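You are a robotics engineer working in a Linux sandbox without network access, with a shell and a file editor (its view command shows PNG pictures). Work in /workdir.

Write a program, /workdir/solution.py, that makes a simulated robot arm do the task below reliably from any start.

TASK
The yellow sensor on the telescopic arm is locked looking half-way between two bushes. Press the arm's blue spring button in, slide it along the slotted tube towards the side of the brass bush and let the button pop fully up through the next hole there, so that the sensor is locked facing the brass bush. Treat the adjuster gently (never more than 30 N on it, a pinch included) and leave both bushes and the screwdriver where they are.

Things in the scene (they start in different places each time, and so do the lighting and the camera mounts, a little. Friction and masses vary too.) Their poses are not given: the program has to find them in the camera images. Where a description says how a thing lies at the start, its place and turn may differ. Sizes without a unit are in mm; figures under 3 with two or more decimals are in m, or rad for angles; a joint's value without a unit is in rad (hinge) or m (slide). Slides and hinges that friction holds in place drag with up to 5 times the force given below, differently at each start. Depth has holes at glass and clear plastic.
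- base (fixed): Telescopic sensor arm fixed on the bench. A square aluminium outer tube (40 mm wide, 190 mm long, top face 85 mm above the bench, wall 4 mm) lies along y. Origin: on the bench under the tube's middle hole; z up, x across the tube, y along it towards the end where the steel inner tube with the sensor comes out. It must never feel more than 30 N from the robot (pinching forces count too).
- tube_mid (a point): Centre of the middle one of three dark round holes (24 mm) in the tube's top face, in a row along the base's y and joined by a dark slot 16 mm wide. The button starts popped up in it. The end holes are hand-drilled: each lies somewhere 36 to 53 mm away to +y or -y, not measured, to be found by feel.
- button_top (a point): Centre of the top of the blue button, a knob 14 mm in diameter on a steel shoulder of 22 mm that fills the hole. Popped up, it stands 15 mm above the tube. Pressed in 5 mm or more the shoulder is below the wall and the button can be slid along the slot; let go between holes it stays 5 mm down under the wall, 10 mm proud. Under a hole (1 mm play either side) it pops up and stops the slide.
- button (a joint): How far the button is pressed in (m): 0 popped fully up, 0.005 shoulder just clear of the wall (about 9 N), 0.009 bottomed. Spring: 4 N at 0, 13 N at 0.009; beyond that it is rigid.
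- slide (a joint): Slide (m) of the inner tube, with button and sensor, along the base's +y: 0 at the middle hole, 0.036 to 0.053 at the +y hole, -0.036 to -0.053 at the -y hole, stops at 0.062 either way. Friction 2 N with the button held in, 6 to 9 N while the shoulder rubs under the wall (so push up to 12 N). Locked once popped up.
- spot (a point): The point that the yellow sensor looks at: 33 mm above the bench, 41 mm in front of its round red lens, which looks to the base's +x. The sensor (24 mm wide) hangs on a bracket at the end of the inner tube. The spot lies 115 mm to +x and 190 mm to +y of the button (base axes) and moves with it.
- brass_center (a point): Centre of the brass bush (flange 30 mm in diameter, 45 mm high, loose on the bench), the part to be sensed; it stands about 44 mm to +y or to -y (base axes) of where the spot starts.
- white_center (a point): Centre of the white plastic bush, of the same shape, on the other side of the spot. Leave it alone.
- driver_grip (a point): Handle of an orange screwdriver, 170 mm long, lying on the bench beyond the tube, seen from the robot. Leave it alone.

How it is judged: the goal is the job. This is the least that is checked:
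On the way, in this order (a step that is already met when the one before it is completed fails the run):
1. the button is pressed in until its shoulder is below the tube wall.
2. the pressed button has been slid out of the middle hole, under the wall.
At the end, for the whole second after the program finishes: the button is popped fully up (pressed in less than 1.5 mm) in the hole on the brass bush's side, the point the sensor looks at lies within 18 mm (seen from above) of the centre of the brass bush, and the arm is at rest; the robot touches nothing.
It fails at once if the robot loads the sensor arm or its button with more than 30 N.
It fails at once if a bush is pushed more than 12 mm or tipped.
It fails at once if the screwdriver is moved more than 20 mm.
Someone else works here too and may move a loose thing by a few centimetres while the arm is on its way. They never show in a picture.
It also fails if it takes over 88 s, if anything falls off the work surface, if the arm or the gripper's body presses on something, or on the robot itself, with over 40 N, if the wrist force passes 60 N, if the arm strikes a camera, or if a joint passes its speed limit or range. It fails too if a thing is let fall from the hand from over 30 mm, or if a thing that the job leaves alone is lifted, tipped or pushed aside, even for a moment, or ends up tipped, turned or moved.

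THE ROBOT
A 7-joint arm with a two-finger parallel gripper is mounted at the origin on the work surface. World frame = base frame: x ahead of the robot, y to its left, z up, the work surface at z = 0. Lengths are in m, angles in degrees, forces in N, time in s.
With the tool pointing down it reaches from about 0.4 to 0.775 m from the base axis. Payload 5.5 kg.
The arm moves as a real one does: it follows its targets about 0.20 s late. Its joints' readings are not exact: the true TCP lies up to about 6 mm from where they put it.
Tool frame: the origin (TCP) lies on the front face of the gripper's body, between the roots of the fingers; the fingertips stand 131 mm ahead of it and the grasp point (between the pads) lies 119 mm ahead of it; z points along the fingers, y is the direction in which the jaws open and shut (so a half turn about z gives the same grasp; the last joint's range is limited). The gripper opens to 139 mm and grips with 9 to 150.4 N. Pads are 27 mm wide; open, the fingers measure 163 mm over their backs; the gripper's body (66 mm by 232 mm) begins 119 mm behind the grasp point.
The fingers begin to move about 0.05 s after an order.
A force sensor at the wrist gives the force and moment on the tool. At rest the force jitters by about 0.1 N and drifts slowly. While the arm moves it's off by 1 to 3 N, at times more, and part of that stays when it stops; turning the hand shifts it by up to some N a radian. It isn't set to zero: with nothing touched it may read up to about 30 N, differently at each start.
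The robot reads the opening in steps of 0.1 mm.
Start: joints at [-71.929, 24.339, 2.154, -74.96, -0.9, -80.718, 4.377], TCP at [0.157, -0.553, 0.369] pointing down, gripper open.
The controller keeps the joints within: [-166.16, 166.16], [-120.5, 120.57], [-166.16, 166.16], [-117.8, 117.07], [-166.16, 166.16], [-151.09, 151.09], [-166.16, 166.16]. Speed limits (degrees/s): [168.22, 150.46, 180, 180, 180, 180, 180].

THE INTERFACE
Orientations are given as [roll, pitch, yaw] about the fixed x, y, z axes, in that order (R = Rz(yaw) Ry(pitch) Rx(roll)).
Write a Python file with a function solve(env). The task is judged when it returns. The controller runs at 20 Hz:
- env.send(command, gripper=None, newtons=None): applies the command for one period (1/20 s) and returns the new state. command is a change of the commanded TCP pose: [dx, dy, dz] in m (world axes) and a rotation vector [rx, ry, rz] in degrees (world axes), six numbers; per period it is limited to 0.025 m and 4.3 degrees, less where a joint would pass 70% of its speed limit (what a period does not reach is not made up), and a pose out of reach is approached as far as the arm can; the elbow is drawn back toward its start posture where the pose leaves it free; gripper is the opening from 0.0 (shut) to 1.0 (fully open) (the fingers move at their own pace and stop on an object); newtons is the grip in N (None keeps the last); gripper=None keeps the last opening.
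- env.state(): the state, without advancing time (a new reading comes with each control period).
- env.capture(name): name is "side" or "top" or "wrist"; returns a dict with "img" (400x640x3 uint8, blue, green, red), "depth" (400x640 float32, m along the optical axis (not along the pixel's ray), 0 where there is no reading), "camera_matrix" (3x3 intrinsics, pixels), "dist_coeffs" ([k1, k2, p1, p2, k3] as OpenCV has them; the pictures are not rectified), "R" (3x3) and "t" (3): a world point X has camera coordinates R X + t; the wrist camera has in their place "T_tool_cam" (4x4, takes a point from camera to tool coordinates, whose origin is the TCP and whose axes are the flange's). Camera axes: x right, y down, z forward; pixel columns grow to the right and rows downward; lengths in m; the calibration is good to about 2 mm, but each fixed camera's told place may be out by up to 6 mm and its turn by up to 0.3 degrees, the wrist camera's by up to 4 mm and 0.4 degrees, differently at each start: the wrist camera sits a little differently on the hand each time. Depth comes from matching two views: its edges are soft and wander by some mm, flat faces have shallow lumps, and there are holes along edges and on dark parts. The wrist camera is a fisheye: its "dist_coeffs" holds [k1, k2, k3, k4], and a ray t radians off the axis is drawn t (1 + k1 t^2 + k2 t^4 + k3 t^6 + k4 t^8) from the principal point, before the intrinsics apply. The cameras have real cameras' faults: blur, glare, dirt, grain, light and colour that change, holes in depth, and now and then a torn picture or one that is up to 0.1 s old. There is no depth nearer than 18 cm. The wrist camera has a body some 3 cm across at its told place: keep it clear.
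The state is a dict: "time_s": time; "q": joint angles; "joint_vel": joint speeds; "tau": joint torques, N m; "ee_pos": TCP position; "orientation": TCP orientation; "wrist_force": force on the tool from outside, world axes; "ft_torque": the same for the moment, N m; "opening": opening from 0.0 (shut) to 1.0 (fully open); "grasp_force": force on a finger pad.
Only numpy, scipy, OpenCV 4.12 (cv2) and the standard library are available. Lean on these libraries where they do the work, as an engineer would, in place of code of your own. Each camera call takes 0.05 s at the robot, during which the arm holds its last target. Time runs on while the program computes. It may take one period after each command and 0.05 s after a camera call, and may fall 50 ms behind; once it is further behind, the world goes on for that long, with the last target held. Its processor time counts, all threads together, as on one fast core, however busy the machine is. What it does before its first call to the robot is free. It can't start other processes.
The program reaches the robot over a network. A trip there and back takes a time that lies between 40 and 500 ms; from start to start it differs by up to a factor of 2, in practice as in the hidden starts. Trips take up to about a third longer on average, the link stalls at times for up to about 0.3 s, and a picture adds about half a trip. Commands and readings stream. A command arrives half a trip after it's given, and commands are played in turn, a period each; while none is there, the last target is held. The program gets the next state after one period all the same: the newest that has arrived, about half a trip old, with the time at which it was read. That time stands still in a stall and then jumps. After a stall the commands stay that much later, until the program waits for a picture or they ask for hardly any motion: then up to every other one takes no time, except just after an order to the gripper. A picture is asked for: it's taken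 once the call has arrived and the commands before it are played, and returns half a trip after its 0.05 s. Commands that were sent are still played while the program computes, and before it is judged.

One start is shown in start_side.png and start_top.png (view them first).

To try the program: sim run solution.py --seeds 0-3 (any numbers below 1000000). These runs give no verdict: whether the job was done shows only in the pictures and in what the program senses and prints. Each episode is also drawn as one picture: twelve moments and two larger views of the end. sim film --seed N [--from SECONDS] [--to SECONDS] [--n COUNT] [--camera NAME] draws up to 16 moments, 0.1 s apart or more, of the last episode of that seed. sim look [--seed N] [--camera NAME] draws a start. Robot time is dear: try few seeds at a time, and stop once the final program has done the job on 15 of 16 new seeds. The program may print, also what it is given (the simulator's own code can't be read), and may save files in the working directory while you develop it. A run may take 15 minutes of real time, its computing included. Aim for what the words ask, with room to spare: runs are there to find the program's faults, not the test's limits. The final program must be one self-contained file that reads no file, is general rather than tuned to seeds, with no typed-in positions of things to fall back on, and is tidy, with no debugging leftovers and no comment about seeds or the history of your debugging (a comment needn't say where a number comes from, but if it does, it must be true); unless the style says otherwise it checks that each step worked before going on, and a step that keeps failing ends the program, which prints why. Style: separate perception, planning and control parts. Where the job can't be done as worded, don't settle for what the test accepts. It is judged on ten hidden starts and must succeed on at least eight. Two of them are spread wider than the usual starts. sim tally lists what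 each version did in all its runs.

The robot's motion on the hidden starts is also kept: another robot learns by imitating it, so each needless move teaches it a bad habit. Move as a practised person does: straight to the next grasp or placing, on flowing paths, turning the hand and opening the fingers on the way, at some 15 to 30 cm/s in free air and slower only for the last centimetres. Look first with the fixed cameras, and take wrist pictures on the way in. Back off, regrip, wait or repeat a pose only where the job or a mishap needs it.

View /workdir/start_side.png

View /workdir/start_top.png

```bash
cd /workdir; ls -la; sim --help; sim run --help; sim look --help; sim film --help; nproc; python3 -V
```

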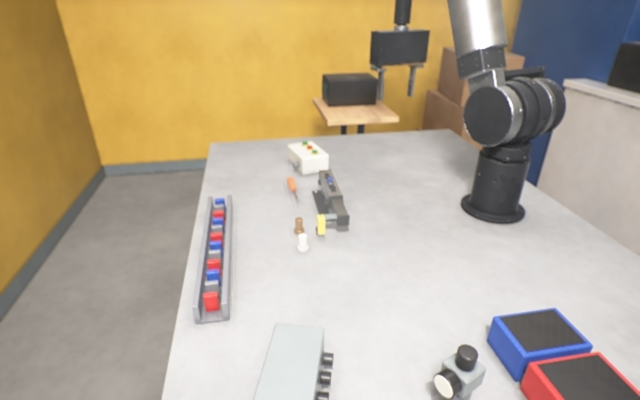

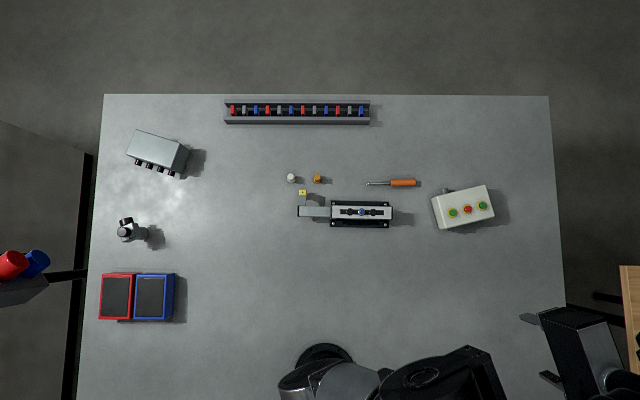

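```text
total 588
drwxr-xr-x  3 agent agent   4096 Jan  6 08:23 .
drwxr-xr-x 23 root  root    4096 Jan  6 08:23 ..
drwxr-xr-x  2 agent agent   4096 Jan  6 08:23 pics
-rw-r--r--  1 agent agent 219806 Jan  1  1970 start_side.png
-rw-r--r--  1 agent agent 367964 Jan  1  1970 start_top.png
usage: sim [-h] {run,look,film,tally} ...

positional arguments:
  {run,look,film,tally}

options:
  -h, --help            show this help message and exit
usage: sim run [-h] [--seeds SEEDS] [--film] program

positional arguments:
  program

options:
  -h, --help     show this help message and exit
  --seeds SEEDS
  --film
usage: sim look [-h] [--seed SEED] [--camera CAMERA]

options:
  -h, --help       show this help message and exit
  --seed SEED
  --camera CAMERA
usage: sim film [-h] [--seed SEED] [--from START] [--to STOP] [--n N]
                [--camera CAMERA]

options:
  -h, --help       show this help message and exit
  --seed SEED
  --from START
  --to STOP
  --n N
  --camera CAMERA
4
Python 3.13.15
```

```bash
cd /workdir; for s in 1 2 3 4 5 6; do sim look --seed $s --camera top; done; sim look --seed 1 --camera wrist; sim look --seed 1; ls pics; python3 -c "import cv2,scipy,numpy;print(cv2.__version__,scipy.__version__,numpy.__version__)"; python3 -c "import matplotlib"
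```

```text
picture: /workdir/pics/look_1.png
picture: /workdir/pics/look_2.png
picture: /workdir/pics/look_3.png
picture: /workdir/pics/look_4.png
picture: /workdir/pics/look_5.png
picture: /workdir/pics/look_6.png
picture: /workdir/pics/look_7.png
picture: /workdir/pics/look_8.png
look_1.png
look_2.png
look_3.png
look_4.png
look_5.png
look_6.png
look_7.png
look_8.png
4.12.0 1.16.1 2.3.5
Traceback (most recent call last):
  File "<string>", line 1, in <module>
    import matplotlib
ModuleNotFoundError: No module named 'matplotlib'
```

```bash
cd /workdir; python3 -c "
import cv2,numpy as np
im=[cv2.imread(f'pics/look_{i}.png') for i in range(1,9)]
print([i.shape for i in im])
im=[cv2.resize(i,(640,400)) for i in im]
cv2.imwrite('m.png',np.vstack([np.hstack(im[i:i+2]) for i in range(0,8,2)]))"
```

View /workdir/m.png

```text
[(400, 640, 3), (400, 640, 3), (400, 640, 3), (400, 640, 3), (400, 640, 3), (400, 640, 3), (400, 640, 3), (400, 640, 3)]
```

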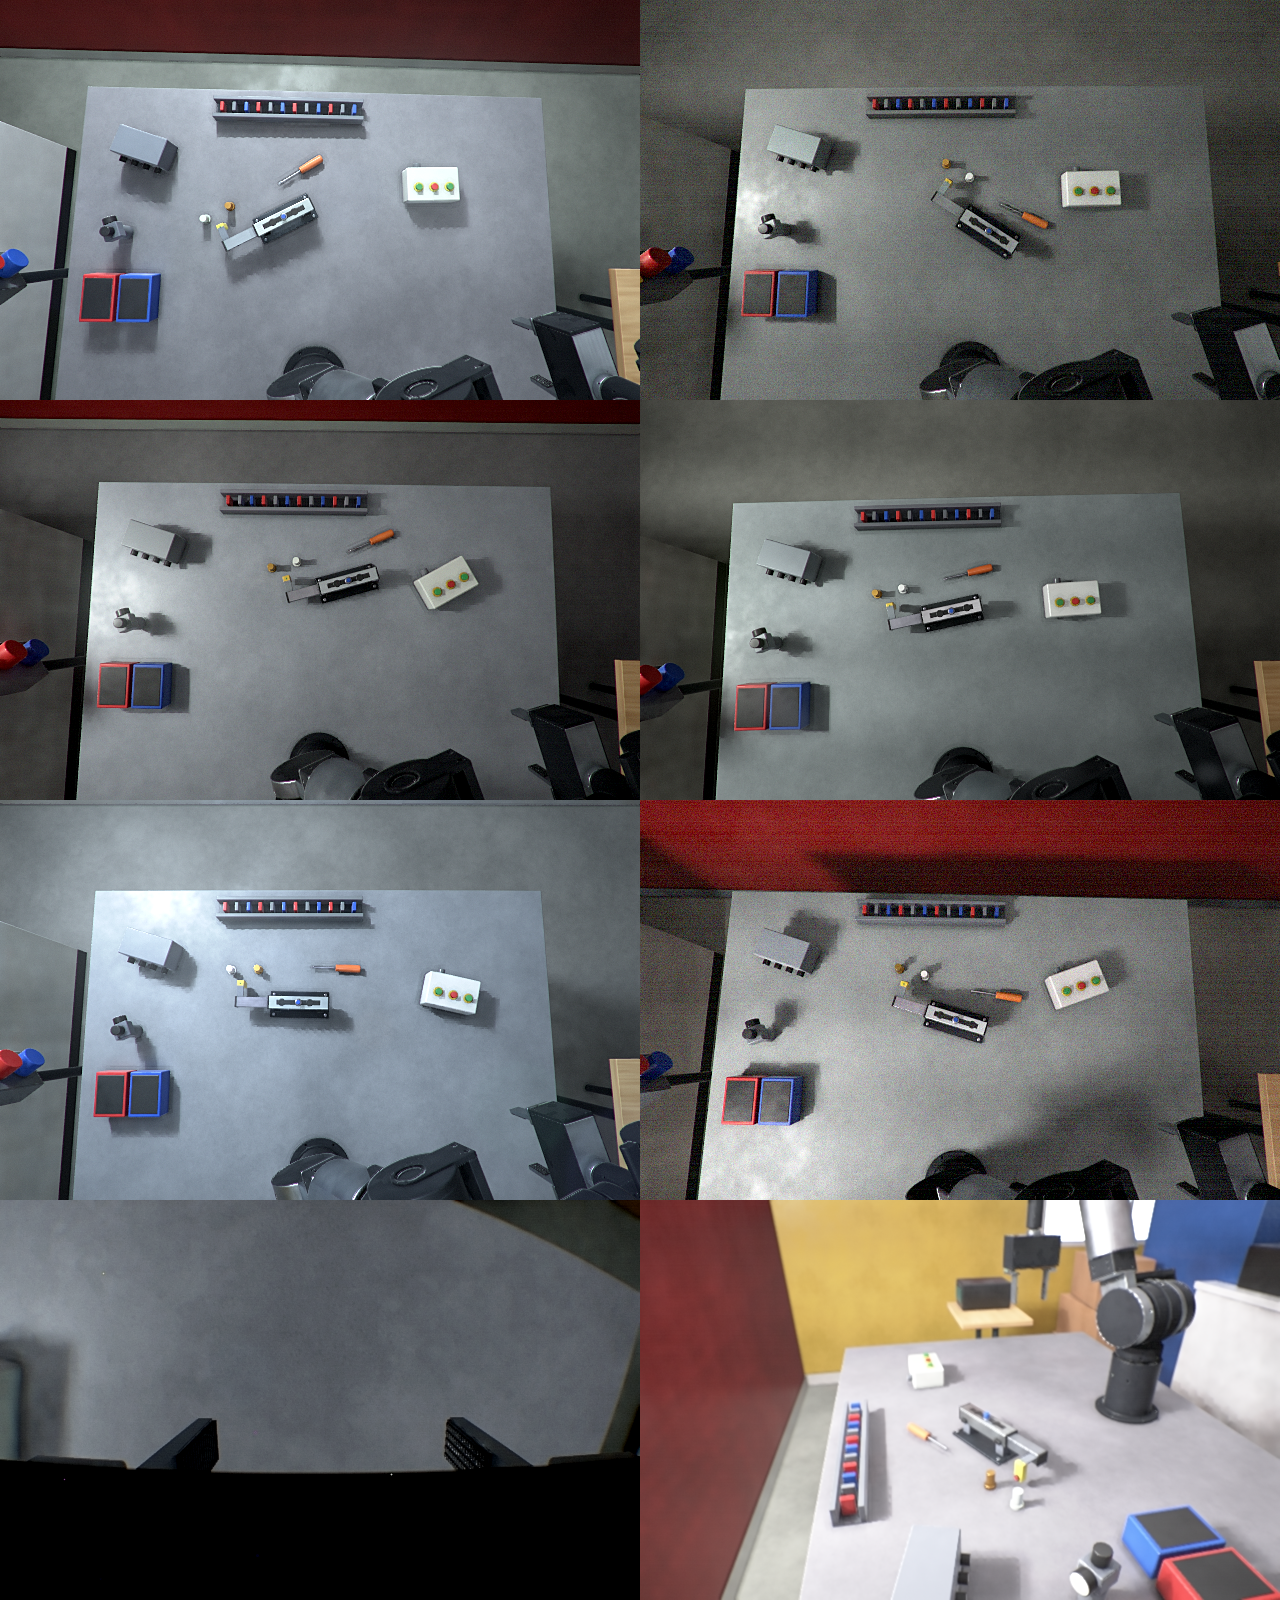

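```bash
cd /workdir; mkdir -p data dev; cat > dev/grab.py <<'E'
import pickle,time,numpy as np
def solve(env):
    d={'st':env.state()}
    for n in ('top','side','wrist'):
        t=env.state()['time_s']; d[n]=env.capture(n); print(n,env.state()['time_s']-t)
    print(d['st'])
    print({k:v for k,v in d['wrist'].items() if k not in('img','depth')})
    print({k:v for k,v in d['top'].items() if k not in('img','depth')})
    pickle.dump(d,open('/workdir/data/g_%d.pkl'%(time.time()*1000),'wb'))
E
sim run dev/grab.py --seeds 1-6; ls data
```

```text
seed 1: ran (2.93 s)
  peaks (forces smoothed over 0.04 s; joint_speed as a share of its limit): {'wrist_N': 0.04, 'joint_speed': 0.0}
  printed:
    top 0.3667
    side 0.5166
    wrist 0.5667
    {'time_s': 0.0, 'q': array([-71.92903647,  24.3385045 ,   2.15831059, -74.96174134,
            -0.89003511, -80.7181017 ,   4.37720618]), 'joint_vel': array([-0.10043679, -0.01131762,  0.13101617,  0.08191512,  0.07829108,
            0.13248638,  0.05768847]), 'tau': array([-1.47165938e-02, -7.28858072e+01, -3.01835098e+00,  2.85829367e+01,
           -1.80330354e+00, -6.00415101e-02,  1.15024786e-02]), 'ee_pos': array([ 0.15666827, -0.55323943,  0.36926836]), 'orientation': array([-1.79989234e+02,  2.78456826e-03, -7.41959930e+01]), 'wrist_force': array([  1.88102818, -11.9463881 ,  -5.42483262]), 'ft_torque': array([ 0.03150238, -0.02118787,  0.03625896]), 'grasp_force': 0.0, 'opening': 0.9998197548666187}
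    {'camera_matrix': array([[419.3,   0. , 319.5],
           [  0. , 419. , 199.5],
           [  0. ,   0. ,   1. ]]), 'dist_coeffs': array([-0.012,  0.   ,  0.   ,  0.   ]), 'T_tool_cam': array([[-7.06043302e-05, -9.79879450e-01, -1.99590226e-01,
             7.06298054e-02],
           [ 9.99999992e-01, -4.73924603e-05, -1.21075226e-04,
            -9.47523662e-03],
           [ 1.09180054e-04, -1.99590232e-01,  9.79879445e-01,
            -1.10241580e-01],
           [ 0.00000000e+00,  0.00000000e+00,  0.00000000e+00,
             1.00000000e+00]])}
    {'camera_matrix': array([[366.35,   0.  , 321.98],
           [  0.  , 366.46, 193.03],
           [  0.  ,   0.  ,   1.  ]]), 'dist_coeffs': array([-0.0326 ,  0.03686, -0.00016, -0.00024, -0.01284]), 'R': array([[ 0.01423125, -0.99956101,  0.0259857 ],
           [-0.99110661, -0.01754013, -0.13190919],
           [ 0.13230707, -0.02387737, -0.99092114]]), 't': array([-0.01947547,  0.58102629,  1.14698965])}
seed 2: ran (2.71 s)
  peaks (forces smoothed over 0.04 s; joint_speed as a share of its limit): {'wrist_N': 0.04, 'joint_speed': 0.0}
  printed:
    top 0.325
    side 0.46669999999999995
    wrist 0.45830000000000004
    {'time_s': 0.0, 'q': array([-71.92842987,  24.33851993,   2.15860045, -74.96133477,
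            -0.89052543, -80.71774014,   4.37750652]), 'joint_vel': array([ 0.07631134,  0.03642353,  0.07353219, -0.10883163,  0.06351998,
            0.07143254,  0.02070102]), 'tau': array([-1.66567952e-02, -7.28974904e+01, -3.03737446e+00,  2.85676462e+01,
           -1.81115471e+00, -6.40662245e-02, -2.06592300e-03]), 'ee_pos': array([ 0.15667582, -0.55324293,  0.36927114]), 'orientation': array([-1.7998954e+02,  2.0019055e-03, -7.4195350e+01]), 'wrist_force': array([ -0.48675383,  -4.57488003, -18.04907051]), 'ft_torque': array([ 0.08916199, -0.27021155,  0.06438384]), 'grasp_force': 0.0, 'opening': 0.9998197548666187}
    {'camera_matrix': array([[419.3,   0. , 319.5],
           [  0. , 419. , 199.5],
           [  0. ,   0. ,   1. ]]), 'dist_coeffs': array([-0.012,  0.   ,  0.   ,  0.   ]), 'T_tool_cam': array([[-7.06043302e-05, -9.79879450e-01, -1.99590226e-01,
             7.06316977e-02],
           [ 9.99999992e-01, -4.73924603e-05, -1.21075226e-04,
            -9.47210359e-03],
           [ 1.09180054e-04, -1.99590232e-01,  9.79879445e-01,
            -1.10241108e-01],
           [ 0.00000000e+00,  0.00000000e+00,  0.00000000e+00,
             1.00000000e+00]])}
    {'camera_matrix': array([[366.35,   0.  , 321.98],
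           [  0.  , 366.46, 193.03],
           [  0.  ,   0.  ,   1.  ]]), 'dist_coeffs': array([-0.0326 ,  0.03686, -0.00016, -0.00024, -0.01284]), 'R': array([[ 0.00235086, -0.99952492, -0.03073126],
           [-0.99203699,  0.00153881, -0.12593746],
           [ 0.12592492,  0.03078261, -0.99156207]]), 't': array([0.02580285, 0.57186488, 1.1518785 ])}
seed 3: ran (2.59 s)
  peaks (forces smoothed over 0.04 s; joint_speed as a share of its limit): {'wrist_N': 0.04, 'joint_speed': 0.0}
  printed:
    top 0.3083
    side 0.42499999999999993
    wrist 0.41669999999999996
    {'time_s': 0.0, 'q': array([-71.92886697,  24.33843884,   2.15815032, -74.96138599,
            -0.88942856, -80.71833916,   4.37764863]), 'joint_vel': array([ 0.01385275,  0.060039  , -0.02178852, -0.08097203,  0.00554918,
           -0.03114398,  0.005097  ]), 'tau': array([-3.73423047e-03, -7.28920549e+01, -3.03072915e+00,  2.85560221e+01,
           -1.81148562e+00, -5.66783868e-02,  1.41589338e-02]), 'ee_pos': array([ 0.15667184, -0.5532388 ,  0.36927088]), 'orientation': array([-1.79988692e+02,  2.64456834e-03, -7.41965153e+01]), 'wrist_force': array([ 5.9200544 , -0.03020529,  0.54035504]), 'ft_torque': array([-0.00778466, -0.08066688,  0.04158178]), 'grasp_force': 0.0, 'opening': 0.9998197548666187}
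    {'camera_matrix': array([[419.3,   0. , 319.5],
           [  0. , 419. , 199.5],
           [  0. ,   0. ,   1. ]]), 'dist_coeffs': array([-0.012,  0.   ,  0.   ,  0.   ]), 'T_tool_cam': array([[-7.06043302e-05, -9.79879450e-01, -1.99590226e-01,
             7.06303367e-02],
           [ 9.99999992e-01, -4.73924603e-05, -1.21075226e-04,
            -9.47453517e-03],
           [ 1.09180054e-04, -1.99590232e-01,  9.79879445e-01,
            -1.10242044e-01],
           [ 0.00000000e+00,  0.00000000e+00,  0.00000000e+00,
             1.00000000e+00]])}
    {'camera_matrix': array([[366.35,   0.  , 321.98],
           [  0.  , 366.46, 193.03],
           [  0.  ,   0.  ,   1.  ]]), 'dist_coeffs': array([-0.0326 ,  0.03686, -0.00016, -0.00024, -0.01284]), 'R': array([[ 0.01397341, -0.99987658, -0.00718154],
           [-0.99609227, -0.01329341, -0.08731255],
           [ 0.08720631,  0.00837353, -0.99615508]]), 't': array([-0.01271277,  0.5585058 ,  1.20286437])}
seed 4: ran (2.93 s)
  peaks (forces smoothed over 0.04 s; joint_speed as a share of its limit): {'wrist_N': 0.04, 'joint_speed': 0.0}
  printed:
    top 0.4
    side 0.525
    wrist 0.5083
    {'time_s': 0.0, 'q': array([-71.92893027,  24.33852348,   2.15847319, -74.96102462,
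            -0.88994111, -80.71836988,   4.37667066]), 'joint_vel': array([-0.03287436, -0.05933493, -0.05310801,  0.00662104,  0.05144077,
            0.01769195,  0.00478676]), 'tau': array([-1.20890158e-02, -7.29077915e+01, -3.03538049e+00,  2.85699805e+01,
           -1.81727589e+00, -4.73096473e-02, -5.14935745e-03]), 'ee_pos': array([ 0.15667227, -0.55324188,  0.36927266]), 'orientation': array([-1.79989043e+02,  2.36588893e-03, -7.41952294e+01]), 'wrist_force': array([-14.72642239,  -1.225865  ,  -4.45786896]), 'ft_torque': array([-0.05855218,  0.39848051,  0.1335948 ]), 'grasp_force': 0.0, 'opening': 0.9998197548666187}
    {'camera_matrix': array([[419.3,   0. , 319.5],
           [  0. , 419. , 199.5],
           [  0. ,   0. ,   1. ]]), 'dist_coeffs': array([-0.012,  0.   ,  0.   ,  0.   ]), 'T_tool_cam': array([[-7.06043302e-05, -9.79879450e-01, -1.99590226e-01,
             7.06291944e-02],
           [ 9.99999992e-01, -4.73924603e-05, -1.21075226e-04,
            -9.47613363e-03],
           [ 1.09180054e-04, -1.99590232e-01,  9.79879445e-01,
            -1.10241330e-01],
           [ 0.00000000e+00,  0.00000000e+00,  0.00000000e+00,
             1.00000000e+00]])}
    {'camera_matrix': array([[366.35,   0.  , 321.98],
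           [  0.  , 366.46, 193.03],
           [  0.  ,   0.  ,   1.  ]]), 'dist_coeffs': array([-0.0326 ,  0.03686, -0.00016, -0.00024, -0.01284]), 'R': array([[-2.81704362e-02, -9.99599006e-01, -2.87276996e-03],
           [-9.91559425e-01,  2.83074901e-02, -1.26525065e-01],
           [ 1.26555650e-01, -7.15744153e-04, -9.91959251e-01]]), 't': array([0.00613909, 0.59287907, 1.17119939])}
seed 5: ran (3.45 s)
  peaks (forces smoothed over 0.04 s; joint_speed as a share of its limit): {'wrist_N': 0.04, 'joint_speed': 0.0}
  printed:
    top 0.525
    side 0.6916999999999999
    wrist 0.7000000000000002
    {'time_s': 0.0, 'q': array([-71.92883302,  24.33804561,   2.158356  , -74.96207325,
            -0.88985549, -80.71893616,   4.37653416]), 'joint_vel': array([-0.05696797, -0.11226575,  0.03821106, -0.0234642 ,  0.05829187,
           -0.1092526 , -0.06458801]), 'tau': array([-6.78006447e-03, -7.29108830e+01, -3.02371478e+00,  2.85501633e+01,
           -1.81957275e+00, -6.72272826e-02,  1.68960057e-02]), 'ee_pos': array([ 0.15666913, -0.55323172,  0.36927055]), 'orientation': array([-1.79989109e+02,  3.50317261e-03, -7.41950998e+01]), 'wrist_force': array([  2.89015284, -14.7789166 ,  -2.88394143]), 'ft_torque': array([-0.99612321, -0.09974417, -0.46800356]), 'grasp_force': 0.0, 'opening': 0.9998197548666187}
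    {'camera_matrix': array([[419.3,   0. , 319.5],
           [  0. , 419. , 199.5],
           [  0. ,   0. ,   1. ]]), 'dist_coeffs': array([-0.012,  0.   ,  0.   ,  0.   ]), 'T_tool_cam': array([[-7.06043302e-05, -9.79879450e-01, -1.99590226e-01,
             7.06317325e-02],
           [ 9.99999992e-01, -4.73924603e-05, -1.21075226e-04,
            -9.47232523e-03],
           [ 1.09180054e-04, -1.99590232e-01,  9.79879445e-01,
            -1.10242019e-01],
           [ 0.00000000e+00,  0.00000000e+00,  0.00000000e+00,
             1.00000000e+00]])}
    {'camera_matrix': array([[366.35,   0.  , 321.98],
           [  0.  , 366.46, 193.03],
           [  0.  ,   0.  ,   1.  ]]), 'dist_coeffs': array([-0.0326 ,  0.03686, -0.00016, -0.00024, -0.01284]), 'R': array([[-0.00687745, -0.99996006,  0.00570784],
           [-0.99295597,  0.00615388, -0.11832401],
           [ 0.11828416, -0.0064814 , -0.99295863]]), 't': array([-0.0062832 ,  0.57255584,  1.18543498])}
seed 6: ran (3.03 s)
  peaks (forces smoothed over 0.04 s; joint_speed as a share of its limit): {'wrist_N': 0.04, 'joint_speed': 0.0}
  printed:
    top 0.4
    side 0.5333
    wrist 0.625
    {'time_s': 0.0, 'q': array([-71.92952763,  24.33797159,   2.15833972, -74.96157933,
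            -0.8906752 , -80.71781793,   4.37731391]), 'joint_vel': array([ 0.00960955, -0.06870209, -0.03635886,  0.01547167,  0.029903  ,
            0.01038152,  0.01611833]), 'tau': array([-1.29478069e-03, -7.28864668e+01, -3.02392675e+00,  2.85700684e+01,
           -1.82519707e+00, -5.75418561e-02,  2.61581220e-03]), 'ee_pos': array([ 0.15666131, -0.55324413,  0.36927541]), 'orientation': array([-1.79989797e+02,  1.75984626e-03, -7.41964647e+01]), 'wrist_force': array([-6.57220309, 16.70202918,  1.8624215 ]), 'ft_torque': array([ 0.52206124,  0.25666538, -0.45843796]), 'grasp_force': 0.0, 'opening': 0.9998197548666187}
    {'camera_matrix': array([[419.3,   0. , 319.5],
           [  0. , 419. , 199.5],
           [  0. ,   0. ,   1. ]]), 'dist_coeffs': array([-0.012,  0.   ,  0.   ,  0.   ]), 'T_tool_cam': array([[-7.06043302e-05, -9.79879450e-01, -1.99590226e-01,
             7.06298340e-02],
           [ 9.99999992e-01, -4.73924603e-05, -1.21075226e-04,
            -9.47519045e-03],
           [ 1.09180054e-04, -1.99590232e-01,  9.79879445e-01,
            -1.10241578e-01],
           [ 0.00000000e+00,  0.00000000e+00,  0.00000000e+00,
             1.00000000e+00]])}
    {'camera_matrix': array([[366.35,   0.  , 321.98],
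           [  0.  , 366.46, 193.03],
           [  0.  ,   0.  ,   1.  ]]), 'dist_coeffs': array([-0.0326 ,  0.03686, -0.00016, -0.00024, -0.01284]), 'R': array([[ 0.01836633, -0.99973945,  0.01355388],
           [-0.98901946, -0.02015426, -0.14640462],
           [ 0.14663964, -0.01071613, -0.98913193]]), 't': array([-0.02207752,  0.59289019,  1.13717102])}
6 run
g_1799223929987.pkl
g_1799223930013.pkl
g_1799223930191.pkl
g_1799223930218.pkl
g_1799223935755.pkl
g_1799223935943.pkl
```

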